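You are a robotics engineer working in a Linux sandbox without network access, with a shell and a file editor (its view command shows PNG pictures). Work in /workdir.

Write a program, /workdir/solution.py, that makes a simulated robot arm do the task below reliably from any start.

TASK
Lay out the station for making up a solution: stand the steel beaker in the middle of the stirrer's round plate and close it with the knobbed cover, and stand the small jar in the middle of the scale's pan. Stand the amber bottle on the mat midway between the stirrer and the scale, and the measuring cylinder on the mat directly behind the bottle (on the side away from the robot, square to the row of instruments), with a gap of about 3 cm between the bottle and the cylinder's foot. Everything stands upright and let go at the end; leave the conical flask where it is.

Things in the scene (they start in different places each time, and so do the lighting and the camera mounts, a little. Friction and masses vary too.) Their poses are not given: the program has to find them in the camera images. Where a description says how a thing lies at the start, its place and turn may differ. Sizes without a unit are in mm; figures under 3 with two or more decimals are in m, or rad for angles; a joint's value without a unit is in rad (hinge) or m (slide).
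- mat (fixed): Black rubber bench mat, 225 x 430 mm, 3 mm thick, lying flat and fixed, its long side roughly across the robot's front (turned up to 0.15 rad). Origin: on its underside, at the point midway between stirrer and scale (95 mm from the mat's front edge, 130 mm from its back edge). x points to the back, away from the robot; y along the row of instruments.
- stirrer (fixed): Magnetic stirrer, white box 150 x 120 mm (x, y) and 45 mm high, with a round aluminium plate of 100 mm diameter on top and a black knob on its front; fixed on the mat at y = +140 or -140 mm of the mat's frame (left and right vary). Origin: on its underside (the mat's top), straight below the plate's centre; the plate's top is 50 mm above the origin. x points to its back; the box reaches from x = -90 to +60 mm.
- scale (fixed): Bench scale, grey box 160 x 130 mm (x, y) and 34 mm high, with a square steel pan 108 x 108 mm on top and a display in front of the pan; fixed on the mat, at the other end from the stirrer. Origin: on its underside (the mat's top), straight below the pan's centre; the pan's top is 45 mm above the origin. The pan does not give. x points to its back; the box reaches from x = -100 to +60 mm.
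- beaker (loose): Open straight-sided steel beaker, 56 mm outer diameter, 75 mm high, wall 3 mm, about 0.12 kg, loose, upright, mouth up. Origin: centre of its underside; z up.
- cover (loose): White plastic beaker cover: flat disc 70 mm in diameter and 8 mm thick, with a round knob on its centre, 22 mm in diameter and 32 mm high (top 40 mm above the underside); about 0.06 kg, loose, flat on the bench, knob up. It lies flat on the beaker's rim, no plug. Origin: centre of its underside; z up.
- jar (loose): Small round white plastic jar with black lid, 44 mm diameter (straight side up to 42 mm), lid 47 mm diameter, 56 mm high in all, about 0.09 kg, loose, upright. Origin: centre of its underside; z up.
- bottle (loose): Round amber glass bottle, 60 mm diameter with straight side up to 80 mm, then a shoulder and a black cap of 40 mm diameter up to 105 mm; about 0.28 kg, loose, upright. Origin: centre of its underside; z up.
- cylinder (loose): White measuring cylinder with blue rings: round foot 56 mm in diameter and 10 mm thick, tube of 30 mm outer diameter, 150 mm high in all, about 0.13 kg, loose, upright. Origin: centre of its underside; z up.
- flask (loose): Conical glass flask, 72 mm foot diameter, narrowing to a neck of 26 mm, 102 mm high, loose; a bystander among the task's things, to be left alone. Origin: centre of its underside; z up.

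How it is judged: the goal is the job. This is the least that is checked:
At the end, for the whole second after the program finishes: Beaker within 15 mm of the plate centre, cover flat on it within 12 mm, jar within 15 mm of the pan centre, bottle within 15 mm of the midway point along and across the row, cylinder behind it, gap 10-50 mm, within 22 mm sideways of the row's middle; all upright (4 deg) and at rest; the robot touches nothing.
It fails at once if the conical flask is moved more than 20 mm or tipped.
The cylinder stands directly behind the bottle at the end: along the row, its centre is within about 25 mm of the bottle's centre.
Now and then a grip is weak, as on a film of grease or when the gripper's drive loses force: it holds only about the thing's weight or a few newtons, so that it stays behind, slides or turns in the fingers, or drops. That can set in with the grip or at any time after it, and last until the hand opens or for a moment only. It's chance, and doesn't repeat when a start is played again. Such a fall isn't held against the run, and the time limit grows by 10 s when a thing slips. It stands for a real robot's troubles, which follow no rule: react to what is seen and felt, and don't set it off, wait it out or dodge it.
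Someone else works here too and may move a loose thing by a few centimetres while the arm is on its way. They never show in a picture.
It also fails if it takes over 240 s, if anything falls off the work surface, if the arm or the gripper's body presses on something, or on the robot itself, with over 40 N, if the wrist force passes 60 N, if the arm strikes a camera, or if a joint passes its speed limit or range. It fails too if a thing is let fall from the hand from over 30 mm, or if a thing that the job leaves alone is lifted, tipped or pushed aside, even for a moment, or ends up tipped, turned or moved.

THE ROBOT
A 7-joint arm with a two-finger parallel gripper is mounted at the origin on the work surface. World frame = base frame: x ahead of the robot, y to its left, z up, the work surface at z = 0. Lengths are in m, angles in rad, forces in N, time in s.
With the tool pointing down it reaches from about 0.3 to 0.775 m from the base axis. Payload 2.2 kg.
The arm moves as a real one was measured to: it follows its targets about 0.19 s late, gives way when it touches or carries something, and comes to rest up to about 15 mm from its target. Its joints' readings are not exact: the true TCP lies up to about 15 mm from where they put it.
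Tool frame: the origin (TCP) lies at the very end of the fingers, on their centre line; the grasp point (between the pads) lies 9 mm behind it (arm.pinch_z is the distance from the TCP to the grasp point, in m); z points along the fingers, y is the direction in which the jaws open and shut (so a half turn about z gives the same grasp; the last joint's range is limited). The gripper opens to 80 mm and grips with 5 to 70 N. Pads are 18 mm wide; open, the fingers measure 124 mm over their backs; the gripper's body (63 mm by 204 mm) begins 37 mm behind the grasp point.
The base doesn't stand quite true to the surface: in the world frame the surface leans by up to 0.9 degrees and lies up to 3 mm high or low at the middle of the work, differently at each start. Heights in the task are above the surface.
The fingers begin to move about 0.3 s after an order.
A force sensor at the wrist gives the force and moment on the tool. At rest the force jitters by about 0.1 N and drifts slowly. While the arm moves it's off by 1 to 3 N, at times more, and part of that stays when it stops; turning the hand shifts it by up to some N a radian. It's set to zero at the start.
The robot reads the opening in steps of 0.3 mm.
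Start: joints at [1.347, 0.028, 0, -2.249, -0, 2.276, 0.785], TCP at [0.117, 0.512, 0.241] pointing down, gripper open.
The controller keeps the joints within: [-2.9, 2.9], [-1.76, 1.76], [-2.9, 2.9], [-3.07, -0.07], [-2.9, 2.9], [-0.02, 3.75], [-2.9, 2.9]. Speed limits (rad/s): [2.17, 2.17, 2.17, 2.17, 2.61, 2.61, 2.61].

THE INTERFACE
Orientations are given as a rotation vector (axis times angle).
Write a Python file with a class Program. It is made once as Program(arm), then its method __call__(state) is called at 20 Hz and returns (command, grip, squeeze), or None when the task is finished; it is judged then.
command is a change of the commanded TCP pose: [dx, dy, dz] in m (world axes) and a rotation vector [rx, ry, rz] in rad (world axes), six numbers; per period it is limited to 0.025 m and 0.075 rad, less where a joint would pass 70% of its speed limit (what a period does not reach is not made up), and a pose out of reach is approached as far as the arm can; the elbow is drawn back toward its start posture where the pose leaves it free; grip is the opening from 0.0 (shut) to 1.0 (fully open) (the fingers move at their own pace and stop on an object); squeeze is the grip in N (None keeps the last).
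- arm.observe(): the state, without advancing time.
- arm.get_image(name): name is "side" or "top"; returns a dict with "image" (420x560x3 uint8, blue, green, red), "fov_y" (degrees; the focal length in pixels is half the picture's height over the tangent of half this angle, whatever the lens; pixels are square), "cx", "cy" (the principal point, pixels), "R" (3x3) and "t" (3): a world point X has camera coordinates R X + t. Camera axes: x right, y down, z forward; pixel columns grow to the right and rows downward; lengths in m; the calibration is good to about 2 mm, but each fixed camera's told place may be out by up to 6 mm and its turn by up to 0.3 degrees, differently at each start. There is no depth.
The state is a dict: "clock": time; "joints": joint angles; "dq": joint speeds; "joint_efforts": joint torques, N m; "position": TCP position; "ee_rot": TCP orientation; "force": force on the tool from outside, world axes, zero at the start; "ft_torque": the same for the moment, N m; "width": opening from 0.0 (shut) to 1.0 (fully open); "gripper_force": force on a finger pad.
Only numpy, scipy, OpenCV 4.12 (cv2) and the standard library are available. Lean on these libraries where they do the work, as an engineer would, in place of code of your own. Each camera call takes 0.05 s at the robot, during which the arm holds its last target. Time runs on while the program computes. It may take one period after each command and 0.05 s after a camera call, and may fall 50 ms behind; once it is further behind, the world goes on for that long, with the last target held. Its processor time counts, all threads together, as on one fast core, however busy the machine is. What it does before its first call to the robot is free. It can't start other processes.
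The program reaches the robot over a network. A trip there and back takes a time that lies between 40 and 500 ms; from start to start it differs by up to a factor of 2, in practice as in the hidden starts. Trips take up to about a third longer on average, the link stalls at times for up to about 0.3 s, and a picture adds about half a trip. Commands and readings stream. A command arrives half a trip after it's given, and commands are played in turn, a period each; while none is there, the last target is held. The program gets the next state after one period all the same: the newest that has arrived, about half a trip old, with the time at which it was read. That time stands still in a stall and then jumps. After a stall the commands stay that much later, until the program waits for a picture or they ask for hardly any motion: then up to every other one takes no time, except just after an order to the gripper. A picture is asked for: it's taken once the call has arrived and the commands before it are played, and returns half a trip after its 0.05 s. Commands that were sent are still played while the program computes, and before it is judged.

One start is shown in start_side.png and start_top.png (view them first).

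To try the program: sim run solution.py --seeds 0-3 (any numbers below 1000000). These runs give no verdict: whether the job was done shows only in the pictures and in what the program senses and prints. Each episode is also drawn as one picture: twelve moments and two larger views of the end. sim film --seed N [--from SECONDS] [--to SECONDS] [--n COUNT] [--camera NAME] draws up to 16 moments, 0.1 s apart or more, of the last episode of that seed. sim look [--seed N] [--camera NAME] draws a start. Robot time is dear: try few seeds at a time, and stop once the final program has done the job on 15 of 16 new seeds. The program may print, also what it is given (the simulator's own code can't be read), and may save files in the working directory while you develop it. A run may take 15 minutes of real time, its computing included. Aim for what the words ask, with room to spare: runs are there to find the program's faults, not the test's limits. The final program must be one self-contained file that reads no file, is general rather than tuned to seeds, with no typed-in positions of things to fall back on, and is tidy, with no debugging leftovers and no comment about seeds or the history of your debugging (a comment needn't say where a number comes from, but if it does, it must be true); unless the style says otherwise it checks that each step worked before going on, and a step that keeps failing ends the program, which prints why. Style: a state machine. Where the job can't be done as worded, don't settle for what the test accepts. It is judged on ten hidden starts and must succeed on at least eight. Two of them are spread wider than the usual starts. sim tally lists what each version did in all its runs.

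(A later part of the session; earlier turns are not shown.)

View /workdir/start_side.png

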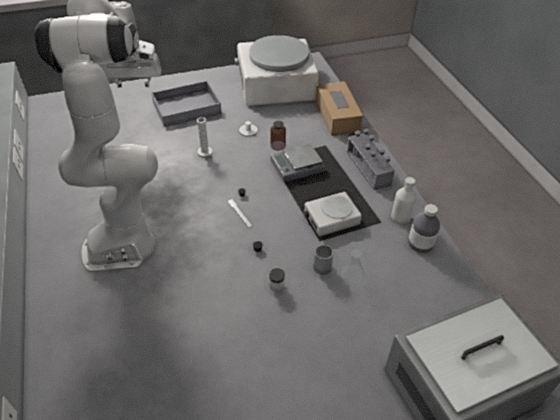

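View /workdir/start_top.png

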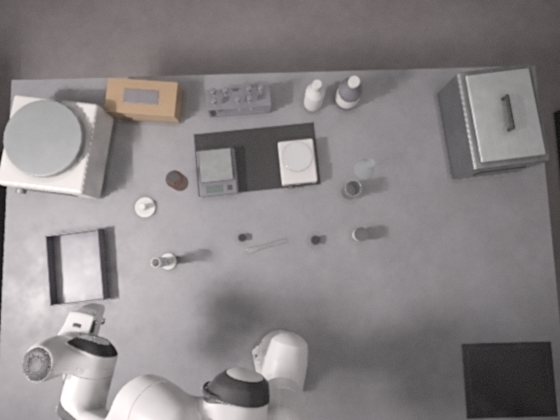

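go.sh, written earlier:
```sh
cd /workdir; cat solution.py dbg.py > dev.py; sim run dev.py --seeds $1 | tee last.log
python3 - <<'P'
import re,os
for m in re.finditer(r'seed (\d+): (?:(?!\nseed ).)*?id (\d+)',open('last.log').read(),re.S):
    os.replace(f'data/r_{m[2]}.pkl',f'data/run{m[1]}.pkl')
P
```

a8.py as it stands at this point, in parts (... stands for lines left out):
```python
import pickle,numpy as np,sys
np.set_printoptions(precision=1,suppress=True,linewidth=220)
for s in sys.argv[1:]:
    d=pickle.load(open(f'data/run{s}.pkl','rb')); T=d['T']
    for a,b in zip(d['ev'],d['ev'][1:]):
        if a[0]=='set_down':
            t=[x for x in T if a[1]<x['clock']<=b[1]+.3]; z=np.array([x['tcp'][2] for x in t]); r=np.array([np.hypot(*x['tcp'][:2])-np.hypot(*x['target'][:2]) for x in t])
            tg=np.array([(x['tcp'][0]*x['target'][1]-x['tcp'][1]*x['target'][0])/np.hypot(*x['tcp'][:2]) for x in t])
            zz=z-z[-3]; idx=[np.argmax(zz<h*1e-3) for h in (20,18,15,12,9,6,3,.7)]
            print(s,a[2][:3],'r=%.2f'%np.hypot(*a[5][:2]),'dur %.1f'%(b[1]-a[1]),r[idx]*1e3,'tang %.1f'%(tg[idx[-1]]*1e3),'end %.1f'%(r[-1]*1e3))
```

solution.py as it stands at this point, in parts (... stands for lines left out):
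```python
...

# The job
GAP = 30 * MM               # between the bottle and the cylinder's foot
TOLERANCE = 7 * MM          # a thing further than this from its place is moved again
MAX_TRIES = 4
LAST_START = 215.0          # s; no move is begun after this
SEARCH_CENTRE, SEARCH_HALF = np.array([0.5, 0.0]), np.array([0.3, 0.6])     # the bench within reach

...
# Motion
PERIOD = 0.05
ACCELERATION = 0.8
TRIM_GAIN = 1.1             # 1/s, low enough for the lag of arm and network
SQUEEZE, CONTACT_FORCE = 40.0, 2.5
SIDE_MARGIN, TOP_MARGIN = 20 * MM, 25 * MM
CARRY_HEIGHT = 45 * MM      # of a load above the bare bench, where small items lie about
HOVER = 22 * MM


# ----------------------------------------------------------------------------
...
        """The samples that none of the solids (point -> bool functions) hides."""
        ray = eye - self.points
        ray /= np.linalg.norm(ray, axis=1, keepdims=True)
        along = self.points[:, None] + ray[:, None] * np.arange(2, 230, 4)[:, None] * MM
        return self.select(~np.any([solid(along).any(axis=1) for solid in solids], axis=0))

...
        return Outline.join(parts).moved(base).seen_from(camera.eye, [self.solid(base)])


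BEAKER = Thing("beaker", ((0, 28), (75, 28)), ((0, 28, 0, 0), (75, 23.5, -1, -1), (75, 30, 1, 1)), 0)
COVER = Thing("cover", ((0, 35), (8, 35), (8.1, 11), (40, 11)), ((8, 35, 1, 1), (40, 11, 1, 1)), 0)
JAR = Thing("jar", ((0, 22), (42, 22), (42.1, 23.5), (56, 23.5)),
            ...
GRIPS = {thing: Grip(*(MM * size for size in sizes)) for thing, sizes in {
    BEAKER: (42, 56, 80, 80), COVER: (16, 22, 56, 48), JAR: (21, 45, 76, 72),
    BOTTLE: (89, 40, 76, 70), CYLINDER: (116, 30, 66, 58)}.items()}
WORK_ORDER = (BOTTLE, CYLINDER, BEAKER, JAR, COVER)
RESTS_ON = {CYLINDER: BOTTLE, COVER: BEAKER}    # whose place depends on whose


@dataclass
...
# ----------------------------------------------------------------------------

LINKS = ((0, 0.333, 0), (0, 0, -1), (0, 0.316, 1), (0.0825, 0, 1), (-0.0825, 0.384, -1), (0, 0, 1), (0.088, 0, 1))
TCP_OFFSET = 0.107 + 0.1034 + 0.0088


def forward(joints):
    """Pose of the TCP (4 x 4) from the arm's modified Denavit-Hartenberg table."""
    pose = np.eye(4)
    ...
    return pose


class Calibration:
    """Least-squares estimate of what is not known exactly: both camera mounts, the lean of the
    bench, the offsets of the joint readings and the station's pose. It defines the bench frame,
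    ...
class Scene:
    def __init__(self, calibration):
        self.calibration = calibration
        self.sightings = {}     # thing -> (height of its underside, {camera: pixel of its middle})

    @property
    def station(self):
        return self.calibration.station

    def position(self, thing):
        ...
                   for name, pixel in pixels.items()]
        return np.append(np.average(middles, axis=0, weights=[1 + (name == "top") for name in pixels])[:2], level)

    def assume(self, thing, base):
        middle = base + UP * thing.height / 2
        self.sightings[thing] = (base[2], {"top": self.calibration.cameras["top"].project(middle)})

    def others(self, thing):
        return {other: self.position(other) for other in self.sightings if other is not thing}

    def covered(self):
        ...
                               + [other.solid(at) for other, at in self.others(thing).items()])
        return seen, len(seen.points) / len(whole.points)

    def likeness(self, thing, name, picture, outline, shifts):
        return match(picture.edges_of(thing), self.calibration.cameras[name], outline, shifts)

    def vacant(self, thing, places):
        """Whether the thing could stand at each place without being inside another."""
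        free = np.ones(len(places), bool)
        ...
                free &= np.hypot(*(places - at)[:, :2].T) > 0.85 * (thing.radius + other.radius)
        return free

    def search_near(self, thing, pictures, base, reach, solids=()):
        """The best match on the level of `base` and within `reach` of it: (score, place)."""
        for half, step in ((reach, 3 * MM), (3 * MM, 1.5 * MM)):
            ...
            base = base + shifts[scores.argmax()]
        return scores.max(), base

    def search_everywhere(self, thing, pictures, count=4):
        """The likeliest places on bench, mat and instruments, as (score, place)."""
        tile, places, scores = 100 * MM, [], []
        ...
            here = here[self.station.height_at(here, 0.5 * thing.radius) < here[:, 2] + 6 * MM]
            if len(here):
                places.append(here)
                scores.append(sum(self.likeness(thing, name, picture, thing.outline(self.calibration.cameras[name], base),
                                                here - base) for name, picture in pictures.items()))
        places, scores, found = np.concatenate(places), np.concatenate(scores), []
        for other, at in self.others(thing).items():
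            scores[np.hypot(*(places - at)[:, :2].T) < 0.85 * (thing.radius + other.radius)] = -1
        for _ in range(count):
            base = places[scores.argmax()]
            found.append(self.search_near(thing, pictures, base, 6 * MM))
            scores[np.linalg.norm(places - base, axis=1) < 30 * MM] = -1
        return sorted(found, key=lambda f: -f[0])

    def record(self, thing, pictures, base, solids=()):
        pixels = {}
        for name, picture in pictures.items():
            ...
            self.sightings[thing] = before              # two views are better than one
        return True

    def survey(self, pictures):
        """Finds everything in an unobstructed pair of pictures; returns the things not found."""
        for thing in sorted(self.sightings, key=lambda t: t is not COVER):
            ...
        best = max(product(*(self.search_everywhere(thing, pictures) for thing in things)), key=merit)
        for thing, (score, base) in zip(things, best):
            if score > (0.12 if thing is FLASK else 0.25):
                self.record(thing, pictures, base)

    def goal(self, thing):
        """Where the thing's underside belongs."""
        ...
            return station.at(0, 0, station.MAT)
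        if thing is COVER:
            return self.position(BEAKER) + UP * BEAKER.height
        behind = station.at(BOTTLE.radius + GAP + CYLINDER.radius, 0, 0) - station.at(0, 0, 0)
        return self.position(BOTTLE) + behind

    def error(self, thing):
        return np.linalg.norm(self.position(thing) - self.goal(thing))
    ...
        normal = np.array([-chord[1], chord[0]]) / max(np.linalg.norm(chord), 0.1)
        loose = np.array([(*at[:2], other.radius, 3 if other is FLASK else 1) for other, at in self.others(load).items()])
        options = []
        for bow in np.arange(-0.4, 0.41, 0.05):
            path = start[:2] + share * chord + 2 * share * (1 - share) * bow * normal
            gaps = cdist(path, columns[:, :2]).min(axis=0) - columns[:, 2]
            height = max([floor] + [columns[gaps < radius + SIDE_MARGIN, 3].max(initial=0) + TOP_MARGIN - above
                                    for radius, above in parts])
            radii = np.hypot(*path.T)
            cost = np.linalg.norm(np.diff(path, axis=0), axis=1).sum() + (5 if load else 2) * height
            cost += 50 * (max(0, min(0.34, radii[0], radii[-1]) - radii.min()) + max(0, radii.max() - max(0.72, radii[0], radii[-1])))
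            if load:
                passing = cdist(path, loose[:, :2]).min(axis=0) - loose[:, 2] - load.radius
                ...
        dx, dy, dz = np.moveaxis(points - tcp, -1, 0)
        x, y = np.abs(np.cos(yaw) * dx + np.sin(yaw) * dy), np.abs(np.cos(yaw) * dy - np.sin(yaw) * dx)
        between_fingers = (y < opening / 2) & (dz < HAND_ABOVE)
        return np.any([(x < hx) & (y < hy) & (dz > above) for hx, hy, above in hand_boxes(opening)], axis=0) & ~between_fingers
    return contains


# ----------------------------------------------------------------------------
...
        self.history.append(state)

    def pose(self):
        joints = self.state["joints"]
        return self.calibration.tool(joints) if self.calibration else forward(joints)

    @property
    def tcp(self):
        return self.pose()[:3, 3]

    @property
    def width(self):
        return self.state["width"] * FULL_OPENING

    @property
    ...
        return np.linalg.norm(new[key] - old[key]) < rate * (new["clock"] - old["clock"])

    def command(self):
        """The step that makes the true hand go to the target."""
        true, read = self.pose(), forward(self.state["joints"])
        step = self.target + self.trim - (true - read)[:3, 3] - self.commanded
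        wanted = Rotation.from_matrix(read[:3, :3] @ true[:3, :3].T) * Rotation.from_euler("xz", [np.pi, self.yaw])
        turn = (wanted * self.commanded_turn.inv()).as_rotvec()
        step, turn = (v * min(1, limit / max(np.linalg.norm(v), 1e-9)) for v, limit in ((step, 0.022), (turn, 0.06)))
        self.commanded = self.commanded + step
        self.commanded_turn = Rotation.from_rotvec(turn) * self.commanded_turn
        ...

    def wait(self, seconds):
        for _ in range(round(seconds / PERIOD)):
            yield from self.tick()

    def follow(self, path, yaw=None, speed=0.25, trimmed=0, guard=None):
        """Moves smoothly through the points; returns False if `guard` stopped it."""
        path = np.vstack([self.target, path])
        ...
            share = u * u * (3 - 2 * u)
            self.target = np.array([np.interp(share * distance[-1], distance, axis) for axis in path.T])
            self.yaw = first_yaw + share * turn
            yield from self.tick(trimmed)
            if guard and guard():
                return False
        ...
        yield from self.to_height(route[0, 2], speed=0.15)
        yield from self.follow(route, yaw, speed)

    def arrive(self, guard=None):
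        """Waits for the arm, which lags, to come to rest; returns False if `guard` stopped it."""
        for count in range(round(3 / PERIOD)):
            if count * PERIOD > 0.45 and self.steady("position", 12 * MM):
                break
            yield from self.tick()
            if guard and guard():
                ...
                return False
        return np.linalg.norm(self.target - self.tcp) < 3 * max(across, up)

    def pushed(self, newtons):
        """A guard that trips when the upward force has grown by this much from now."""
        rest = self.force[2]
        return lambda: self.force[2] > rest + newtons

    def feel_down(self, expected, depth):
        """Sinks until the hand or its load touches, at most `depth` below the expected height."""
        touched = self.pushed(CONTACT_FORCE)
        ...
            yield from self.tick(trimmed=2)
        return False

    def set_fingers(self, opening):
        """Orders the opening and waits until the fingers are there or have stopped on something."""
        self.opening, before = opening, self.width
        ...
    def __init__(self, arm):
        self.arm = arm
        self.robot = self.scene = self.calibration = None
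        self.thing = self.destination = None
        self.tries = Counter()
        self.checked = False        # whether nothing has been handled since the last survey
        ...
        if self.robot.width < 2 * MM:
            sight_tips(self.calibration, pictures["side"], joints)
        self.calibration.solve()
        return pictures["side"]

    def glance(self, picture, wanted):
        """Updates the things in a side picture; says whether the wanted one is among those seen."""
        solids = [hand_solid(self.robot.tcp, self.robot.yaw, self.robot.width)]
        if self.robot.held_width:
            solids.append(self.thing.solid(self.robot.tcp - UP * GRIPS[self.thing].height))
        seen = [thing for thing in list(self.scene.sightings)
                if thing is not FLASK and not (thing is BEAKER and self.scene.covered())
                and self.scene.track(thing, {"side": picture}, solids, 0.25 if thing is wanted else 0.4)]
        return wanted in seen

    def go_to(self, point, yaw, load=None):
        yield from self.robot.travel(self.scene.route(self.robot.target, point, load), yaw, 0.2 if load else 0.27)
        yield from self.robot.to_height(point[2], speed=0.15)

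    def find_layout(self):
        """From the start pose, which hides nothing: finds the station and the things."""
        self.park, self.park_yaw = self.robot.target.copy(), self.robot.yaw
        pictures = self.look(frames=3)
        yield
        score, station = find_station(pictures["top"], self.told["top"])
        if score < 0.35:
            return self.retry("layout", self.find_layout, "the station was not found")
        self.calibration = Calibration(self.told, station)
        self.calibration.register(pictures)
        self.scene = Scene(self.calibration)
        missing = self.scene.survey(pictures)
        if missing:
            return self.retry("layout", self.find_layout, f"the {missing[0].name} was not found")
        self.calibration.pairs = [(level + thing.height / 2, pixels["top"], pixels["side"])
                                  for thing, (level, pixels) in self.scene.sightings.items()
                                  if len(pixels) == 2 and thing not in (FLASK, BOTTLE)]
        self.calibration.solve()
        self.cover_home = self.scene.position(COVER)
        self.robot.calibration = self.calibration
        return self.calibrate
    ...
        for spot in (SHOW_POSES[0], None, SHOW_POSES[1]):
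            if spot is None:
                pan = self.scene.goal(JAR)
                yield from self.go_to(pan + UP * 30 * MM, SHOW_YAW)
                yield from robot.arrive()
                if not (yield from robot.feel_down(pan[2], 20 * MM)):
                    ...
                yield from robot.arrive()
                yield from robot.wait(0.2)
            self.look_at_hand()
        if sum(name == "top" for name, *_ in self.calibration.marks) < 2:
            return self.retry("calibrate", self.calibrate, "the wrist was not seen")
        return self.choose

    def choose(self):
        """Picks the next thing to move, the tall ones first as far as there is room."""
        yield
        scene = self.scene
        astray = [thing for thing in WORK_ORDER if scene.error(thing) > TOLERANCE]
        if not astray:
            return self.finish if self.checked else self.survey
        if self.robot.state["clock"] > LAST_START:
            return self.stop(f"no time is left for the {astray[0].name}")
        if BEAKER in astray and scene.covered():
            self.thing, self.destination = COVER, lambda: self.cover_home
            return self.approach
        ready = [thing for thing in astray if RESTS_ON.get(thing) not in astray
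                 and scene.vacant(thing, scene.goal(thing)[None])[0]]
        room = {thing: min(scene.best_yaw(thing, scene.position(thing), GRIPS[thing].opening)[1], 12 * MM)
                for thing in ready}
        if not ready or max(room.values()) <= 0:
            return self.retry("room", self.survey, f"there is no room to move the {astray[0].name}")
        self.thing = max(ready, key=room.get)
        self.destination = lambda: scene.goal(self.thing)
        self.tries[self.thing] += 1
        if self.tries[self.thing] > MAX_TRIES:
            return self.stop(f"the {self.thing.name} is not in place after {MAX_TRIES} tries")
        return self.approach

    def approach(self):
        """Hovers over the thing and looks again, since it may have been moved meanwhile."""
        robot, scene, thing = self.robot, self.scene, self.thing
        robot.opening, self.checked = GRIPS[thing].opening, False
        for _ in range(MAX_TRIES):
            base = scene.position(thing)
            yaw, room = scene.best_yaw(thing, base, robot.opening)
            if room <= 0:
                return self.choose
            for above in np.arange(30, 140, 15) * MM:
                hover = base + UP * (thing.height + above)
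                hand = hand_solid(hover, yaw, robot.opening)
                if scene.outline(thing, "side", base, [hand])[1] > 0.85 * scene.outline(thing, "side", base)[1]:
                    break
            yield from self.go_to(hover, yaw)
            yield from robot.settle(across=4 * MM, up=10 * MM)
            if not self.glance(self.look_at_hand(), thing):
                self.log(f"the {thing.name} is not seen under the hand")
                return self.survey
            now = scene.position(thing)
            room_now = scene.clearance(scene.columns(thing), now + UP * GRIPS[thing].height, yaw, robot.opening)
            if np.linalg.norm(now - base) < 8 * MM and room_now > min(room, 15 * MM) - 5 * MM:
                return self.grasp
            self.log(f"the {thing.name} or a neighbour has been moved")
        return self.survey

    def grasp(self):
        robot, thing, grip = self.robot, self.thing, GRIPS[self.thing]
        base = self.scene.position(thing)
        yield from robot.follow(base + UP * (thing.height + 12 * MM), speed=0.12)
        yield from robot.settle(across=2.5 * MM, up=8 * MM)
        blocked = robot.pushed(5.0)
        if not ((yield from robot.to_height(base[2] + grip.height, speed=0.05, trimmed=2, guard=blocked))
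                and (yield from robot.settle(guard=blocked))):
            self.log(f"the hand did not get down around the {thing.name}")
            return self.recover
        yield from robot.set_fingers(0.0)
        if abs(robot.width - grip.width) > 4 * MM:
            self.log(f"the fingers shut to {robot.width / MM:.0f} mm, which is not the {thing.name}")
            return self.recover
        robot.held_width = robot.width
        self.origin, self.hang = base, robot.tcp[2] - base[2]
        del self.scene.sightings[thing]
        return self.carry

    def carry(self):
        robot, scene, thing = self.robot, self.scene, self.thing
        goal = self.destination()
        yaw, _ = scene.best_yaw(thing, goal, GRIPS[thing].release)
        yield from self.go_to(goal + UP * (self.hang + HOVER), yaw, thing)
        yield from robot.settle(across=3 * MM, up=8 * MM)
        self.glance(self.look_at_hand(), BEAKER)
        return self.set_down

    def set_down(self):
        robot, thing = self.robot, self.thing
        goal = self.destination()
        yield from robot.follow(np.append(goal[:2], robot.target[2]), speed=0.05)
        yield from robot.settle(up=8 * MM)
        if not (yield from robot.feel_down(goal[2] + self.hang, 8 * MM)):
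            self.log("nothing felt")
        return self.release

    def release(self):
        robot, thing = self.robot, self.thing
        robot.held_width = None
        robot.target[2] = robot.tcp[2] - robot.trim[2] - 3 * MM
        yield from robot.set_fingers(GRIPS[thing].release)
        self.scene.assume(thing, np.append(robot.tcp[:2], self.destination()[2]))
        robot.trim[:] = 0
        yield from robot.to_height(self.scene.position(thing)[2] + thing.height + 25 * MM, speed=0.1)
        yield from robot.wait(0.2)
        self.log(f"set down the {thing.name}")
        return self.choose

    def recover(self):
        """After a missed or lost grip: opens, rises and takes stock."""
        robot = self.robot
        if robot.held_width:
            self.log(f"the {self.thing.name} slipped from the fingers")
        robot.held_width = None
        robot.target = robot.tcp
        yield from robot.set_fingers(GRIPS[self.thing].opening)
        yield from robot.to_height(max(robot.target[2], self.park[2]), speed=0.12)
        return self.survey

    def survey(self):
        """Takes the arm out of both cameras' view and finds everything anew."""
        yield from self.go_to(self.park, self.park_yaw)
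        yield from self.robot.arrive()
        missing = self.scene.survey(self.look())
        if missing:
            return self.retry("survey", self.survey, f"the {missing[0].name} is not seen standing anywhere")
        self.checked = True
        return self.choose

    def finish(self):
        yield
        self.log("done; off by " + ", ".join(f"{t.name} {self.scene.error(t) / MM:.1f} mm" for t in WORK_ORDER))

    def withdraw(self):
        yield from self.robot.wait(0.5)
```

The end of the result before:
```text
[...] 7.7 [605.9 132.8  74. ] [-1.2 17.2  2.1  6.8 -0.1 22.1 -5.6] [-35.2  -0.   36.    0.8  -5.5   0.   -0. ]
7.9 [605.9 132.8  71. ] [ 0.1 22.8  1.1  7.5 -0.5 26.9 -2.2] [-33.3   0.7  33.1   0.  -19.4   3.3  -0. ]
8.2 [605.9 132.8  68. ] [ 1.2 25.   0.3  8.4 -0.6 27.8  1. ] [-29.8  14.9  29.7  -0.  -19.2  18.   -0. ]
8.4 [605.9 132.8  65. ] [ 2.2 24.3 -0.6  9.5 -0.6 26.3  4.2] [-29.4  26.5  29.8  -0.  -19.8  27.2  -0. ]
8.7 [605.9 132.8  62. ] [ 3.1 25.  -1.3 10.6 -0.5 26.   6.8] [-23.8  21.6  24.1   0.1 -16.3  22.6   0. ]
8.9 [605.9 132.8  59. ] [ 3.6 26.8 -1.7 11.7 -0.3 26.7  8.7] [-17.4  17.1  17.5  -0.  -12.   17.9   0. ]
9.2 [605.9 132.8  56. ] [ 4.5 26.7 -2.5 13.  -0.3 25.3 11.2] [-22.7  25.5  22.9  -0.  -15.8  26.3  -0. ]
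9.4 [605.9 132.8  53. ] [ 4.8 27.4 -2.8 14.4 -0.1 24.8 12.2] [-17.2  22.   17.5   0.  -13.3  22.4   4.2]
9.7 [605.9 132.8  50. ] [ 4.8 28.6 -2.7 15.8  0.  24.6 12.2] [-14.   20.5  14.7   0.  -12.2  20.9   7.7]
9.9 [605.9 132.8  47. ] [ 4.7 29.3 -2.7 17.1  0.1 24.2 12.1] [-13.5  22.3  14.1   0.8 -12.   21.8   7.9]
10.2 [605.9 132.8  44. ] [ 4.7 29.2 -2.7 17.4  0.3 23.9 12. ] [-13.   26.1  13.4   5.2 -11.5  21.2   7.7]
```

```bash
cd /workdir; python3 - <<'E'
s=open('solution.py').read()
def rep(a,b):
    global s
    assert s.count(a)==1,(a,s.count(a)); s=s.replace(a,b)
a=s.index('def forward('); b=s.index('class Calibration:')
s=s[:a]+'''def link_frames(joints):
    """The seven joints' frames (4 x 4), from the arm's modified Denavit-Hartenberg table."""
    frames = [np.eye(4)]
    for (a, d, twist), q in zip(LINKS, joints - HAND_MOUNT):
        c, s, flat = np.cos(q), np.sin(q), 1 - abs(twist)
        frames.append(frames[-1] @ [[c, -s, 0, a], [s * flat, c * flat, -twist, -d * twist],
                                    [s * twist, c * twist, flat, d * flat], [0, 0, 0, 1]])
    return np.array(frames[1:])


def forward(joints):
    """The TCP's pose (4 x 4)."""
    pose = link_frames(joints)[-1]
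    pose[:3, 3] += TCP_OFFSET * pose[:3, 2]
    return pose


def jacobian(joints):
    frames = link_frames(joints)
    axes, origins = frames[:, :3, 2], frames[:, :3, 3]
    return np.c_[np.cross(axes, origins[-1] + TCP_OFFSET * axes[-1] - origins), axes].T


'''+s[b:]
rep("TCP_OFFSET = 0.107 + 0.1034 + 0.0088\n","TCP_OFFSET = 0.107 + 0.1034 + 0.0088\nHAND_MOUNT = np.array([0, 0, 0, 0, 0, 0, np.pi / 4])\n")
a=s.index('        true, read = self.pose()'); b=s.index('        step, turn = (v')
s=s[:a]+'''        joints = self.state["joints"]
        true, read = self.pose(), forward(joints)
        position = self.target - (true - read)[:3, 3]
        attitude = Rotation.from_matrix(read[:3, :3] @ true[:3, :3].T) * Rotation.from_euler("xz", [np.pi, self.yaw])
        error = np.r_[position - read[:3, 3], (attitude * Rotation.from_matrix(read[:3, :3].T)).as_rotvec()]
        j = jacobian(joints)
        lead = j @ (STICTION * np.tanh(np.linalg.pinv(j) @ error / STICTION_KNEE))
        step = position + lead[:3] + self.trim - self.commanded
        turn = (Rotation.from_rotvec(lead[3:]) * attitude * self.commanded_turn.inv()).as_rotvec()
'''+s[b:]
rep('''        """The step that makes the true hand go to the target."""''','''        """The step that makes the true hand go to the target. Friction holds each joint within
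        a band around its command, so the command leads by most of that band."""''')
rep("SQUEEZE, CONTACT_FORCE","STICTION, STICTION_KNEE = np.array([3, 8, 0, 10, 0, 12, 0]) * 1e-3, 3e-3      # rad\nSQUEEZE, CONTACT_FORCE")
open('solution.py','w').write(s)
E
cat solution.py > exp3.py; cat >> exp3.py <<'E'

class Program(Program):
    def run(s):
        global STICTION,STICTION_KNEE,TRIM_GAIN
        r=s.robot; np.set_printoptions(precision=1,suppress=True,linewidth=200)
        yield from r.follow([[.45,.3,.3]],1.2)
        for st,kn,g in [([0]*7,3,1.1),([3,8,0,10,0,12,0],3,.5),([3,11,0,13,0,15,0],4,.5),([3,6,0,10,0,12,0],2,0.0)]:
            STICTION=np.array(st)*1e-3; STICTION_KNEE=kn*1e-3; TRIM_GAIN=g; print(st,kn,g)
            for p in [(.4,.3),(.58,0),(.68,.1),(.56,-.14),(.42,-.3)]:
                yield from r.travel(np.array([[*p,.3]]),1.2,.27)
                yield from r.to_height(.24,speed=.15); t=r.state['clock']
                yield from r.arrive(); e0=(r.tcp-r.target)*1e3
                yield from r.settle(across=2*MM,up=8*MM); e1=(r.tcp-r.target)*1e3; t=r.state['clock']-t
                E=[];t2=r.state['clock']
                while r.tcp[2]>.218:
                    r.target[2]-=(30 if r.target[2]>.218 else 12)*MM*PERIOD; yield from r.tick(2)
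                print('  ',p,'arrive',e0,'settled',e1,round(t,1),'down',(r.tcp-r.target)*1e3,round(r.state['clock']-t2,1),'tilt',r.pose()[:2,2]*1e3)
E
sim run exp3.py --seeds 6
```

```text
seed 6: ran (131.49 s)
  peaks (forces smoothed over 0.04 s; joint_speed as a share of its limit): {'wrist_N': 2.65, 'joint_speed': 0.31}
  printed:
    [0, 0, 0, 0, 0, 0, 0] 3 1.1
       (0.4, 0.3) arrive [ 1.  -2.9  0.8] settled [ 0.4 -1.8  1. ] 2.5 down [0.6 1.1 9.5] 1.5 tilt [ -0.9 -18.9]
       (0.58, 0) arrive [-0.5 -1.9  0.1] settled [-0.3 -1.4 -0.4] 1.3 down [-0.1  0.5 10.8] 1.7 tilt [-11.1  -3.8]
       (0.68, 0.1) arrive [-0.8  0.4 -0.2] settled [-0.6  0.4 -0.2] 1.4 down [-0.5  0.1  8.9] 1.5 tilt [-13.1  12.6]
       (0.56, -0.14) arrive [-0.3  0.1  0.3] settled [-0.2  0.4  0.2] 1.3 down [ 0.   0.2 10.6] 1.5 tilt [-10.9   1.3]
       (0.42, -0.3) arrive [0.4 1.5 0.4] settled [0.5 1.5 0.5] 1.2 down [-0.  -0.3 10.4] 1.6 tilt [-10.2   3.9]
    [3, 8, 0, 10, 0, 12, 0] 3 0.5
       (0.4, 0.3) arrive [-0.7 -2.9 -6.9] settled [ 0.4 -0.1 -1.1] 1.5 down [-2.1 -2.   5.2] 1.2 tilt [-22.6   1.8]
       (0.58, 0) arrive [-1.5 -3.7 -8.9] settled [ 1.  -1.6 -1. ] 2.4 down [-3.  -0.4  5.6] 1.2 tilt [-16.6  -5.4]
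       (0.68, 0.1) arrive [ -1.4   2.2 -10.6] settled [1.3 1.5 0.4] 2.7 down [-3.6 -0.2  3.4] 1.0 tilt [-18.6  10.2]
       (0.56, -0.14) arrive [-1.9 -1.2 -8.9] settled [ 0.6 -1.8 -0.6] 1.5 down [-2.7 -0.1  5.8] 1.2 tilt [-17.3  -2.1]
       (0.42, -0.3) arrive [-0.1  3.  -8. ] settled [ 1.2 -0.  -0.7] 1.6 down [-2.1  1.8  5.3] 1.2 tilt [-13.5   8.1]
    [3, 11, 0, 13, 0, 15, 0] 4 0.5
       (0.4, 0.3) arrive [-0.7 -3.8 -9.7] settled [3.7 2.6 3.7] 4.5 down [-3.4 -3.1  5.3] 1.2 tilt [-24.8  -0.6]
       (0.58, 0) arrive [ -2.   -3.7 -12. ] settled [-1.6 -1.1 -3.4] 2.4 down [-3.1 -0.3  3.9] 1.1 tilt [-19.8  -2.6]
       (0.68, 0.1) arrive [ -1.7   2.1 -14.1] settled [-1.2  1.3 -2.4] 2.4 down [-3.3 -0.   2.1] 0.9 tilt [-21.9  11.1]
       (0.56, -0.14) arrive [ -2.4  -1.  -12.1] settled [-1.5  0.7 -3.4] 3.4 down [-4.2  1.1  3.3] 1.0 tilt [-19.4   3.9]
       (0.42, -0.3) arrive [ -0.8   2.9 -10.5] settled [ 3.5 -1.9  3.1] 4.5 down [-3.5  2.5  4.4] 1.2 tilt [-14.5  11.5]
    [3, 6, 0, 10, 0, 12, 0] 2 0.0
       (0.4, 0.3) arrive [ 0.2 -4.1 -6.3] settled [-0.2 -0.1 -2.5] 1.6 down [-1.9 -1.9  6.8] 1.3 tilt [-20.7   2.5]
       (0.58, 0) arrive [-1.3 -3.9 -8. ] settled [ 0.4 -1.9 -2.7] 2.6 down [-2.2 -1.3  6.2] 1.3 tilt [-14.6  -4.1]
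       (0.68, 0.1) arrive [-1.3  2.3 -8.9] settled [ 0.8  1.8 -1.5] 2.2 down [-2.5  1.   3.3] 1.1 tilt [-16.6  10.4]
       (0.56, -0.14) arrive [-2.  -2.  -7.4] settled [-0.1 -2.  -2.4] 1.3 down [-2.5 -1.   4.4] 1.2 tilt [-15.7  -3.9]
       (0.42, -0.3) arrive [-0.5  2.3 -6.5] settled [ 0.7  0.5 -2.5] 1.4 down [-1.6  1.8  5.1] 1.1 tilt [-12.2   6.4]
seed 6 drawn, picture: /workdir/pics/film_29_6.png
1 run
```

```bash
cd /workdir; cat solution.py > exp3.py; cat >> exp3.py <<'E'

class Program(Program):
    def run(s):
        global STICTION,STICTION_KNEE,TRIM_GAIN
        r=s.robot; np.set_printoptions(precision=1,suppress=True,linewidth=200)
        yield from r.follow([[.45,.2,.22]],1.2)
        for st,kn,g,always in [([0]*7,3,1.1,1),([0,0,0,11,0,0,0],3,.6,1),([3,7,0,11,0,10,0],3,.5,0),([0,0,0,13,0,0,0],2,.6,0)]:
            STICTION_KNEE=kn*1e-3; TRIM_GAIN=g; print(st,kn,g,always)
            for p,z in [((.56,.155),.17),((.56,.01),.115),((.68,0),.14),((.56,-.125),.095),((.45,-.1),.07)]:
                STICTION=np.array(st)*1e-3*always
                yield from r.travel(np.array([[*r.target[:2],z+.04],[*p,z+.04]]),1.2,.22)
                yield from r.to_height(z,speed=.15); t=r.state['clock']
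                yield from r.arrive(); e0=(r.tcp-r.target)*1e3
                STICTION=np.array(st)*1e-3
                yield from r.settle(across=2*MM,up=8*MM); e1=(r.tcp-r.target)*1e3; t=r.state['clock']-t
                E=[];t2=r.state['clock']
                while r.tcp[2]>z-.022:
                    r.target[2]-=(30 if r.target[2]>z-.022 else 12)*MM*PERIOD; yield from r.tick(2)
                print('  ',p,'arrive',e0,'settled',e1,round(t,1),'down',(r.tcp-r.target)*1e3,round(r.state['clock']-t2,1),'tilt',r.pose()[:2,2]*1e3)
E
sim run exp3.py --seeds 6
```

```text
seed 6: ran (138.97 s)
  peaks (forces smoothed over 0.04 s; joint_speed as a share of its limit): {'wrist_N': 8.91, 'joint_speed': 0.33}
  printed:
    [0, 0, 0, 0, 0, 0, 0] 3 1.1 1
       (0.56, 0.155) arrive [-3.3 -2.9  0.1] settled [-2.   0.  -0.1] 2.5 down [ 1.1 -0.2 11.2] 1.6 tilt [-12.8   4.5]
       (0.56, 0.01) arrive [-1.6 -0.4  0.5] settled [-1.6 -0.   0.4] 1.4 down [-1.7  0.2 10.6] 1.6 tilt [-10.9   2.3]
       (0.68, 0) arrive [-6.1  0.9  0.4] settled [-0.3  0.1  0.5] 3.1 down [-0.4 -0.2  6.4] 1.3 tilt [-12.3   1.5]
       (0.56, -0.125) arrive [-1.9 -0.   0.7] settled [-1.7  0.5  0.7] 1.3 down [-2.8  0.8 10.1] 1.5 tilt [-11.5  -1. ]
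       (0.45, -0.1) arrive [-2.7  1.3  0.7] settled [-1.8  0.8  1.2] 2.3 down [-0.2 -0.3  8.1] 1.4 tilt [-9.3  1.8]
    [0, 0, 0, 11, 0, 0, 0] 3 0.6 1
       (0.56, 0.155) arrive [-4.3 -2.  -4.1] settled [-1.2 -1.5 -2.8] 4.2 down [-0.7 -0.3 12.3] 1.8 tilt [-18.4 -16.8]
       (0.56, 0.01) arrive [-6.5 -2.1 -3.6] settled [ 1.5 -0.4  1.8] 2.9 down [ 1.1  0.1 13. ] 1.8 tilt [-1.7 -9.6]
       (0.68, 0) arrive [-2.7 -0.7  4.2] settled [-0.6 -0.6  6.4] 1.4 down [-4.  -0.5  6.2] 1.3 tilt [-18.6 -11.2]
       (0.56, -0.125) arrive [-7.2 -0.1 -3.5] settled [0.8 0.  0.7] 4.3 down [ 1.1 -0.1 12.3] 1.8 tilt [-6.3 -7.9]
       (0.45, -0.1) arrive [ 3.6 -1.   4.2] settled [ 1.8 -0.4  1.2] 4.6 down [ 1.8 -0.6 11.6] 1.7 tilt [-5.  -4.4]
    [3, 7, 0, 11, 0, 10, 0] 3 0.5 0
       (0.56, 0.155) arrive [-3.5 -2.  -0.1] settled [ 0.6 -0.2  2.3] 1.9 down [-3.5 -2.2  5.6] 1.2 tilt [-16.8  -9.9]
       (0.56, 0.01) arrive [-1.6 -2.5  0.6] settled [-1.4 -1.4  0.1] 3.1 down [-2.5 -0.7  5.2] 1.2 tilt [-11.2 -13.2]
       (0.68, 0) arrive [-6.  -1.4  0.6] settled [-1.1 -1.6  1.6] 3.2 down [-2.5 -0.9  3.7] 1.2 tilt [-10.9 -14.9]
       (0.56, -0.125) arrive [-2.2 -1.4  0.7] settled [-1.4 -1.3 -0.2] 2.6 down [ 1.5 -0.7 10.6] 1.6 tilt [ -1.3 -12.3]
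       (0.45, -0.1) arrive [-2.9  0.3  0.7] settled [-0.1 -1.7  2.1] 1.6 down [ 1.9 -1.6 11.3] 1.7 tilt [ 2.9 -7.4]
    [0, 0, 0, 13, 0, 0, 0] 2 0.6 0
       (0.56, 0.155) arrive [-3.5 -2.  -0.1] settled [-2.7 -1.6 -4.1] 4.4 down [-4.4 -1.3  7.6] 1.3 tilt [-20.2 -17.2]
       (0.56, 0.01) arrive [-1.6 -1.9  0.6] settled [-0.6  0.2 -0.8] 4.4 down [-4.3 -0.1  7. ] 1.3 tilt [-22.6  -9. ]
       (0.68, 0) arrive [-6.4 -0.7  0.2] settled [ 0.6 -0.6  7.6] 1.6 down [-0.4 -0.1 13.1] 1.9 tilt [ -2.9 -10.7]
       (0.56, -0.125) arrive [-2.2 -1.3  0.7] settled [-2.7  0.7 -2.5] 4.2 down [ 0.6 -0.1 10.5] 1.8 tilt [-12.9  -6.6]
       (0.45, -0.1) arrive [-2.9  0.4  0.7] settled [-4.1  0.9 -2.8] 4.5 down [-6.3  1.1  5.5] 1.2 tilt [-23.   -0.3]
seed 6 drawn, picture: /workdir/pics/film_30_6.png
1 run
```

```bash
cd /workdir; python3 - <<'E'
s=open('solution.py').read()
def rep(a,b):
    global s
    assert s.count(a)==1,(a,s.count(a)); s=s.replace(a,b)
def cut(a,b,new):
    global s
    assert s.count(a)==1,(a,s.count(a))
    i=s.index(a); j=s.index(b,i) if b else len(s); s=s[:i]+new+s[j:]
cut('def jacobian(','class Calibration:','')
cut('TRIM_GAIN =','SQUEEZE, CON','')
rep('HOVER = 22 * MM\n','HOVER = 35 * MM             # of a load above its place, and of the fingertips above a thing\nPRELOAD = 25 * MM           # a descent this long takes up the joints\' friction, so that more of it runs true\n')
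rep('TOLERANCE = 7 * MM ','TOLERANCE = 8 * MM ')
rep('LAST_START = 215.0','LAST_START = 208.0')
rep('((0, 28, 0, 0), (75, 23.5, -1, -1), (75, 30, 1, 1))','((0, 28, 0, 0), (75, 24, -1, -1))')
rep('np.arange(2, 230, 4)[:, None] * MM','np.r_[2:120:4, 120:240:10, 240:900:40][:, None] * MM')
rep('''WORK_ORDER = (BOTTLE, CYLINDER, BEAKER, JAR, COVER)
RESTS_ON = {CYLINDER: BOTTLE, COVER: BEAKER}    # whose place depends on whose
''','''WORK_ORDER = (CYLINDER, BOTTLE, BEAKER, JAR, COVER)     # the tall ones first, out of the hand's way
''')
cut('        self.sightings = {}  ','    @property\n    def station','''        self.sightings = {}     # thing -> (height of its underside, {camera: pixel of its middle})
        self.unconfirmed = set()    # things not seen since they were set down

''')
cut('    def assume(','    def others(','''    def assume(self, thing, base):
        middle = base + UP * thing.height / 2
        self.sightings[thing] = (base[2], {"top": self.calibration.cameras["top"].project(middle)})
        self.unconfirmed.add(thing)

''')
cut('    def likeness(','    def vacant(','''    def views(self, thing, pictures, base, solids=(), least=0.4):
        """(edges, camera, visible outline) from each picture that shows enough of a thing at `base`."""
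        views = []
        for name, picture in pictures.items():
            outline, share = self.outline(thing, name, base, solids)
            if share > least:
                views.append((picture.edges_of(thing), self.calibration.cameras[name], outline))
        return views

''')
cut('    def search_near(','    def search_everywhere(','''    def best_shift(self, thing, views, base, reach):
        """The level shift of up to `reach` that fits the views best: (score, shift)."""
        best = np.zeros(3)
        for half, step in ((reach, 3 * MM), (1.5 * MM, 1.5 * MM)):
            shifts = grid(best[:2], half, step)
            scores = np.mean([match(*view, shifts) for view in views], axis=0) * self.vacant(thing, base + shifts)
            best = shifts[scores.argmax()]
        return scores.max(), best

''')
cut('                scores.append(sum(self.likeness','        places, scores, found','''                scores.append(sum(match(pictures[name].edges_of(thing), camera, thing.outline(camera, base), here - base)
                                  for name, camera in self.calibration.cameras.items()))
''')
rep('''            found.append(self.search_near(thing, pictures, base, 6 * MM))
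''','''            views = self.views(thing, pictures, base)
            score, shift = self.best_shift(thing, views, base, 6 * MM) if views else (0.0, 0.0)
            found.append((score, base + shift))
''')
rep("        return sorted(found, key=lambda f: -f[0])\n\n    def record","        return found\n\n    def record")
cut('    def record(','    def survey(self, pictures)','''    def record(self, thing, views, base, shift=0.0):
        middle = base + shift + UP * thing.height / 2
        self.sightings[thing] = (base[2], {
            camera.name: camera.project(middle) + image_shift(edges, camera, outline.moved(shift))
            for edges, camera, outline in views})
        self.unconfirmed.discard(thing)

    def track(self, thing, pictures, solids=(), least=0.4):
        """Looks for the thing at or near its last place and updates it; says whether it was seen."""
        last = self.position(thing)
        views = self.views(thing, pictures, last, solids, least)
        if not views:
            return False
        score, shift = self.best_shift(thing, views, last, 75 * MM)
        near_score, near_shift = self.best_shift(thing, views, last, 3 * MM)
        if score > max(near_score + 0.1, 0.27):
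            self.record(thing, views, last, shift)
        elif near_score < 0.22:
            return False
        elif thing in self.unconfirmed or len(views) >= len(self.sightings[thing][1]):
            self.record(thing, views, last, near_shift)
        return True

    def slide(self, thing, picture, base, solids):
        """How far below `base` a held thing is seen to hang; 0 if the side camera cannot tell."""
        shifts = np.outer(np.arange(0, -40, -2) * MM, UP)
        for view in self.views(thing, {"side": picture}, base, solids, 0.3):
            scores = match(*view, shifts)
            if scores.max() > max(scores[:3].max() + 0.12, 0.3):
                return -shifts[scores.argmax(), 2]
        return 0.0

''')
rep("                self.record(thing, pictures, base)\n","                self.record(thing, self.views(thing, pictures, base), base)\n")
rep('''        behind = station.at(BOTTLE.radius + GAP + CYLINDER.radius, 0, 0) - station.at(0, 0, 0)
        return self.position(BOTTLE) + behind
''','''        return station.at(BOTTLE.radius + GAP + CYLINDER.radius, 0, station.MAT)
''')
rep('''        for bow in np.arange(-0.4, 0.41, 0.05):
            path = start[:2] + share * chord + 2 * share * (1 - share) * bow * normal
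''','''        for bow, skew in product(np.arange(-0.5, 0.51, 0.1), (0.0, -0.35, 0.35)):
            path = start[:2] + share * chord + 2 * share * (1 - share) * (bow * normal + skew * chord)
''')
rep("            cost += 50 *","            cost += 0.01 * abs(skew) + 50 *")
rep('''axis=0) & ~between_fingers
    return contains
''','''axis=0) & ~between_fingers & (dz < 0.16)
    return contains


def arm_solid(frames):
    """What the arm hides from a camera: balls along its links."""
    joints = np.vstack([frames[1:, :3, 3], frames[-1, :3, 3] + [[0, 0, 0.04], [0, 0, -0.05]]])
    balls = np.concatenate([np.linspace(a, b, 1 + int(np.linalg.norm(b - a) / 0.05) * 2)
                            for a, b in zip(joints, joints[1:])] + [joints[-1:]])

    def contains(points):
        return cdist(points.reshape(-1, 3), balls).min(axis=1).reshape(points.shape[:-1]) < 0.07
    return contains
''')
cut('''        """The step that makes the true''','        step, turn = (v','''        """The step that makes the true hand go to the target."""
        true, read = self.pose(), forward(self.state["joints"])
        step = self.target + self.trim - (true - read)[:3, 3] - self.commanded
        attitude = Rotation.from_matrix(read[:3, :3] @ true[:3, :3].T) * Rotation.from_euler("xz", [np.pi, self.yaw])
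        turn = (attitude * self.commanded_turn.inv()).as_rotvec()
''')
cut('    def tick(','    def wait(','''    def tick(self):
        yield
        if self.held_width and self.width < self.held_width - 6 * MM:
            raise GripLost

''')
rep("speed=0.25, trimmed=0, guard","speed=0.25, guard"); rep("self.tick(trimmed)","self.tick()")
cut('    def arrive(','    def pushed(','''    def arrive(self, guard=None, least=0.5):
        """Waits for the arm, which lags, to come to rest; returns False if `guard` stopped it."""
        for count in range(round(3 / PERIOD)):
            if count * PERIOD >= least and self.steady("position", 8 * MM):
                break
            yield from self.tick()
            if guard and guard():
                return False
        return True

    def correct(self):
        """Trims out the sideways error of the arm at rest, and returns its size."""
        error = (self.target - self.tcp)[:2]
        self.trim[:2] += np.clip(error, -10 * MM, 10 * MM)
        return np.linalg.norm(error)

''')
cut('    def feel_down(','    def set_fingers(','''    def feel_down(self, expected, depth, touched):
        """Sinks until the hand or its load touches, at most `depth` below the expected height."""
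        while not touched():
            if self.tcp[2] < expected - depth or self.target[2] < expected - depth - 20 * MM:
                return False
            self.target[2] -= (25 * MM if self.target[2] > expected else 12 * MM) * PERIOD
            yield from self.tick()
        return True

''')
rep("self.thing = self.destination = None","self.thing = self.origin = self.hang = None\n        self.parking = False        # whether the thing goes back to the bench and not to its goal")
cut('        return pictures["side"]\n','    def find_layout(','''        return pictures

    def robot_solids(self):
        robot = self.robot
        return [hand_solid(robot.tcp, robot.yaw, robot.width), arm_solid(link_frames(robot.state["joints"]))]

    def glance(self, pictures, wanted):
        """Updates the things that are in plain view; says whether the wanted one was seen."""
        scene, solids = self.scene, self.robot_solids()
        if self.robot.held_width:
            solids.append(self.thing.solid(self.robot.tcp - UP * self.hang))
        seen = [thing for thing in WORK_ORDER
                if thing in scene.sightings and not (thing is BEAKER and scene.covered())
                and scene.track(thing, pictures, solids, 0.5 if thing is wanted else 0.8)]
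        return wanted in seen

    def clear_height(self, thing, base, yaw, load=None):
        """The lowest TCP position over a thing that leaves the side camera a good view of it."""
        unhidden = self.scene.outline(thing, "side", base)[1]
        for gap in np.arange(HOVER, 140 * MM, 15 * MM):
            over = base + UP * (thing.height + gap)
            tcp = over + UP * self.hang if load else over
            solids = [hand_solid(tcp, yaw, self.robot.opening)] + ([load.solid(over)] if load else [])
            if self.scene.outline(thing, "side", base, solids)[1] > 0.85 * unhidden:
                break
        return tcp

    def go_to(self, point, yaw, load=None, above=0.0):
        """Travels to `above` over the point and comes straight down to it."""
        route = self.scene.route(self.robot.target, point + UP * above, load)
        yield from self.robot.travel(route, yaw, 0.2 if load else 0.27)
        yield from self.robot.to_height(point[2], speed=0.15)
        yield from self.robot.arrive()

''')
cut('''                yield from self.go_to(pan +''','''        if sum(name == "top"''','''                yield from self.go_to(pan + UP * 28 * MM, SHOW_YAW)
                if not (yield from robot.feel_down(pan[2], 22 * MM, robot.pushed(CONTACT_FORCE))):
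                    return self.retry("calibrate", self.calibrate, "the pan was not felt")
                yield from robot.wait(0.2)
                self.calibration.touches.append((robot.state["joints"], pan[2]))
            else:
                yield from self.go_to(np.array(spot), SHOW_YAW)
            self.look_at_hand()
''')
cut('    def choose(','    def finish(','''    def choose(self):
        """Picks the next thing to move: the first in order that is astray and has room around it."""
        yield
        scene = self.scene
        astray = [thing for thing in WORK_ORDER if scene.error(thing) > TOLERANCE]
        if not astray:
            return self.finish if self.checked else self.survey
        if self.robot.state["clock"] > LAST_START:
            return self.stop(f"no time is left for the {astray[0].name}")
        self.parking = BEAKER in astray and scene.covered()
        if self.parking:
            ready = [COVER]
        else:
            ready = [thing for thing in astray if not (thing is COVER and BEAKER in astray)
                     and scene.vacant(thing, scene.goal(thing)[None])[0]]
        room = {thing: min(scene.best_yaw(thing, scene.position(thing), GRIPS[thing].opening)[1], 12 * MM)
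                for thing in ready}
        if not ready or max(room.values()) <= 0:
            return self.retry("room", self.survey, f"there is no room to move the {astray[0].name}")
        self.thing = max(ready, key=room.get)
        self.tries[self.thing] += 1
        if self.tries[self.thing] > MAX_TRIES:
            return self.stop(f"the {self.thing.name} is not in place after {MAX_TRIES} tries")
        return self.approach

    def approach(self):
        """Hovers over the thing and looks again, since it may have been moved meanwhile."""
        robot, scene, thing = self.robot, self.scene, self.thing
        robot.opening, self.checked = GRIPS[thing].opening, False
        base = scene.position(thing)
        yaw, room = scene.best_yaw(thing, base, robot.opening)
        if room <= 0:
            return self.choose
        yield from self.go_to(self.clear_height(thing, base, yaw), yaw, above=PRELOAD)
        if not self.glance(self.look_at_hand(), thing):
            self.log(f"the {thing.name} is not seen under the hand")
            return self.survey
        now = scene.position(thing)
        room_now = scene.clearance(scene.columns(thing), now + UP * GRIPS[thing].height, yaw, robot.opening)
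        if np.linalg.norm(now - base) > 6 * MM or room_now < min(room, 15 * MM) - 5 * MM:
            return self.retry("approach", self.approach, f"the {thing.name} or a neighbour has been moved")
        self.tries["approach"] = 0
        if thing is COVER and not self.parking and not scene.covered():
            if BEAKER in scene.unconfirmed:
                return self.survey
            if scene.error(BEAKER) > TOLERANCE:
                return self.choose
        return self.grasp

    def grasp(self):
        """Comes down around the thing and shuts the fingers; checks their width and force."""
        robot, thing, grip = self.robot, self.thing, GRIPS[self.thing]
        base, blocked = self.scene.position(thing), robot.pushed(5.0)
        robot.correct()
        path = [base + UP * (thing.height + 15 * MM), base + UP * grip.height]
        down = (yield from robot.follow(path, speed=0.07, guard=blocked)) and (yield from robot.arrive(blocked))
        if down and robot.correct() > 2.5 * MM:
            down = yield from robot.arrive(blocked, least=1.0)
        if not down or robot.tcp[2] > robot.target[2] + 6 * MM:
            self.log(f"the hand did not get down around the {thing.name}")
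            return self.recover
        yield from robot.set_fingers(0.0)
        if abs(robot.width - grip.width) > 4 * MM:
            self.log(f"the fingers shut to {robot.width / MM:.0f} mm, which is not the {thing.name}")
            return self.recover
        robot.held_width = robot.width
        self.origin, self.hang = np.append(robot.tcp[:2], base[2]), robot.tcp[2] - base[2]
        del self.scene.sightings[thing]
        return self.lift

    def lift(self):
        """Lifts a little and checks that the thing has come along and is held firmly."""
        robot, thing = self.robot, self.thing
        robot.trim[:] = 0
        yield from robot.to_height(robot.target[2] + HOVER, speed=0.08)
        yield from robot.arrive()
        picture = self.look(["side"])["side"]
        slide = self.scene.slide(thing, picture, robot.tcp - UP * self.hang, self.robot_solids())
        if slide or robot.state["gripper_force"] < SQUEEZE / 2:
            self.log(f"the grip on the {thing.name} is weak")
            return self.put_back
        return self.carry

    def carry(self):
        """Takes the thing to above its place and checks that the place is still fit for it."""
        robot, scene, thing = self.robot, self.scene, self.thing
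        on_beaker = thing is COVER and not self.parking
        place = self.cover_home if self.parking else scene.goal(thing)
        yaw, _ = scene.best_yaw(thing, place, GRIPS[thing].release)
        if on_beaker:
            hover = self.clear_height(BEAKER, scene.position(BEAKER), yaw, thing)
        else:
            hover = place + UP * (self.hang + HOVER)
        yield from self.go_to(hover, yaw, thing)
        self.glance(self.look_at_hand(), None)
        if not self.parking:
            place = scene.goal(thing)
        if not scene.vacant(thing, place[None])[0] or (on_beaker and scene.error(BEAKER) > 1.5 * TOLERANCE):
            self.log(f"the place for the {thing.name} has been disturbed")
            return self.put_back
        yield from self.set_down(place)
        self.log(f"set down the {thing.name}")
        return self.choose

    def put_back(self):
        """Returns the thing to where it was taken from, to be gripped anew."""
        hover = self.origin + UP * (self.hang + HOVER)
        if np.linalg.norm((hover - self.robot.target)[:2]) > 15 * MM:
            yaw, _ = self.scene.best_yaw(self.thing, self.origin, GRIPS[self.thing].release)
            yield from self.go_to(hover, yaw, self.thing)
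        yield from self.set_down(self.origin)
        return self.choose

    def set_down(self, place):
        """Lowers the thing until it is felt to stand, lets go and rises clear of it."""
        robot, thing = self.robot, self.thing
        touched, standing = robot.pushed(CONTACT_FORCE), place + UP * self.hang
        sag = max(robot.target[2] - robot.tcp[2], 0.0)
        if ((yield from robot.follow(standing + UP * (10 * MM + sag), speed=0.05, guard=touched))
                and (yield from robot.arrive(touched))):
            if robot.correct() > 2 * MM:
                yield from robot.wait(0.3)
            yield from robot.feel_down(standing[2], 7 * MM, touched)
        self.scene.assume(thing, np.append(robot.tcp[:2], place[2]))
        robot.held_width = None
        robot.target[2] = robot.tcp[2] - 5 * MM
        yield from robot.set_fingers(GRIPS[thing].release)
        robot.trim[:] = 0
        yield from robot.to_height(place[2] + thing.height + HOVER, speed=0.1)
        yield from robot.wait(0.2)

    def recover(self):
        """After a missed or lost grip: opens, rises and takes stock."""
        robot = self.robot
        was_held, robot.held_width = robot.held_width, None
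        robot.target[2] = max(robot.target[2], robot.tcp[2])
        if was_held:
            self.log(f"the {self.thing.name} slipped in the fingers")
            yield from robot.wait(0.8)
            if robot.width > 4 * MM:
                robot.held_width = robot.width
                return self.put_back
        else:
            yield from robot.set_fingers(GRIPS[self.thing].opening)
        robot.trim[:] = 0
        yield from robot.to_height(max(robot.target[2], self.park[2]), speed=0.12)
        return self.survey

    def survey(self):
        """Takes the arm out of both cameras' view and finds everything anew."""
        yield from self.go_to(self.park, self.park_yaw)
        missing = self.scene.survey(self.look())
        if missing:
            return self.retry("survey", self.survey, f"the {missing[0].name} is not seen standing anywhere")
        self.checked = True
        return self.choose

''')
open('solution.py','w').write(s)
E
python3 - <<'E'
s=open('/workdir/dbg.py').read()
s=s.replace("import pickle\n","""import pickle
_slide=Scene.slide
def slide(self,thing,picture,base,solids):
    shifts=np.outer(np.arange(6,-40,-2)*MM,UP)
    for v in self.views(thing,{'side':picture},base,solids,.3):
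        sc=match(*v,shifts); print('     [lift %s n=%d best %.2f at %d, far %.2f]'%(thing.name,len(v[2].points),sc.max(),shifts[sc.argmax(),2]*1e3,sc[8:].max()))
    return _slide(self,thing,picture,base,solids)
Scene.slide=slide
""")
open('/workdir/dbg.py','w').write(s)
E
bash go.sh 6-9; python3 a8.py 6 7 8 9
```

```text
seed 6: ran (123.11 s, 3.21 s of it while the program computed)
  peaks (forces smoothed over 0.04 s; joint_speed as a share of its limit): {'wrist_N': 12.19, 'joint_speed': 0.42}
  printed:
         [lift cylinder n=47 best 0.37 at 2, far 0.24]
      39.9 s  set down the cylinder
         [lift bottle n=41 best 0.77 at 0, far 0.58]
      57.7 s  set down the bottle
         [lift beaker n=33 best 0.36 at 0, far 0.34]
      76.4 s  set down the beaker
         [lift jar n=23 best 0.21 at 6, far 0.15]
      95.6 s  set down the jar
         [lift cover n=19 best 0.64 at -2, far 0.33]
     116.6 s  set down the cover
     121.5 s  done; off by cylinder 2.4 mm, bottle 5.1 mm, beaker 2.1 mm, jar 5.0 mm, cover 1.9 mm
    id 355512
    cylinder [-1.5  1.9  0. ]; bottle [-4.8  1.5  0. ]; beaker [0.6 2.  0. ]; jar [4.8 1.5 0. ]; cover [0.1 1.9 0. ]; 
seed 7: ran (116.19 s, 3.76 s of it while the program computed)
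  peaks (forces smoothed over 0.04 s; joint_speed as a share of its limit): {'wrist_N': 8.12, 'joint_speed': 0.5}
  printed:
         [lift cylinder n=44 best 0.46 at -2, far 0.38]
      36.0 s  set down the cylinder
         [lift bottle n=42 best 0.60 at 2, far 0.40]
      53.2 s  set down the bottle
         [lift beaker n=32 best 0.32 at 0, far 0.13]
      72.5 s  set down the beaker
         [lift jar n=23 best 0.37 at 4, far 0.18]
      91.3 s  set down the jar
         [lift cover n=26 best 0.36 at 0, far 0.01]
     109.1 s  set down the cover
     114.6 s  done; off by cylinder 5.7 mm, bottle 1.2 mm, beaker 5.1 mm, jar 4.1 mm, cover 2.9 mm
    id 168625
    cylinder [-5.7  0.1  0. ]; bottle [ 0.3  1.1 -0. ]; beaker [2.5 4.4 0. ]; jar [-2.8  3.  -0. ]; cover [0.5 2.9 0. ]; 
seed 8: ran (123.78 s, 3.33 s of it while the program computed)
  peaks (forces smoothed over 0.04 s; joint_speed as a share of its limit): {'wrist_N': 12.9, 'joint_speed': 0.45}; upsets: ['beaker was moved 16 mm at 18.4 s']
  printed:
         [lift cylinder n=46 best 0.36 at 0, far 0.18]
      40.6 s  set down the cylinder
         [lift bottle n=41 best 0.63 at 0, far 0.46]
      59.7 s  set down the bottle
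         [lift beaker n=25 best 0.43 at 0, far 0.31]
      79.8 s  set down the beaker
         [lift jar n=27 best 0.28 at 2, far 0.19]
      97.8 s  set down the jar
         [lift cover n=23 best 0.35 at -4, far 0.20]
     117.1 s  set down the cover
     122.2 s  done; off by cylinder 3.7 mm, bottle 3.3 mm, beaker 1.0 mm, jar 2.6 mm, cover 0.4 mm
    id 447868
    cylinder [-3.   2.2  0. ]; bottle [-1.4  2.9 -0. ]; beaker [-0.4 -0.9 -0. ]; jar [-2.3  1.1  0. ]; cover [-0.4  0.1  0. ]; 
seed 9: ran (123.5 s, 2.81 s of it while the program computed)
  peaks (forces smoothed over 0.04 s; joint_speed as a share of its limit): {'wrist_N': 9.77, 'joint_speed': 0.6}; upsets: ['beaker was moved 22 mm at 17.3 s']
  printed:
         [lift cylinder n=46 best 0.42 at 0, far 0.28]
      40.1 s  set down the cylinder
         [lift bottle n=41 best 0.62 at 2, far 0.42]
      57.6 s  set down the bottle
         [lift beaker n=25 best 0.41 at 2, far 0.27]
      77.3 s  set down the beaker
         [lift jar n=30 best 0.54 at 2, far 0.26]
      97.3 s  set down the jar
         [lift cover n=23 best 0.40 at 0, far -0.00]
     116.8 s  set down the cover
     121.9 s  done; off by cylinder 7.8 mm, bottle 5.5 mm, beaker 1.7 mm, jar 4.2 mm, cover 2.6 mm
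    id 50438
    cylinder [-7.   3.4 -0. ]; bottle [-4.9 -2.4 -0. ]; beaker [-0.6  1.6 -0. ]; jar [ 4.2 -0.1 -0. ]; cover [0.1 2.6 0. ]; 
seed 6 drawn, picture: /workdir/pics/film_34_6.png
seed 7 drawn, picture: /workdir/pics/film_34_7.png
seed 8 drawn, picture: /workdir/pics/film_34_8.png
seed 9 drawn, picture: /workdir/pics/film_34_9.png
4 run
```

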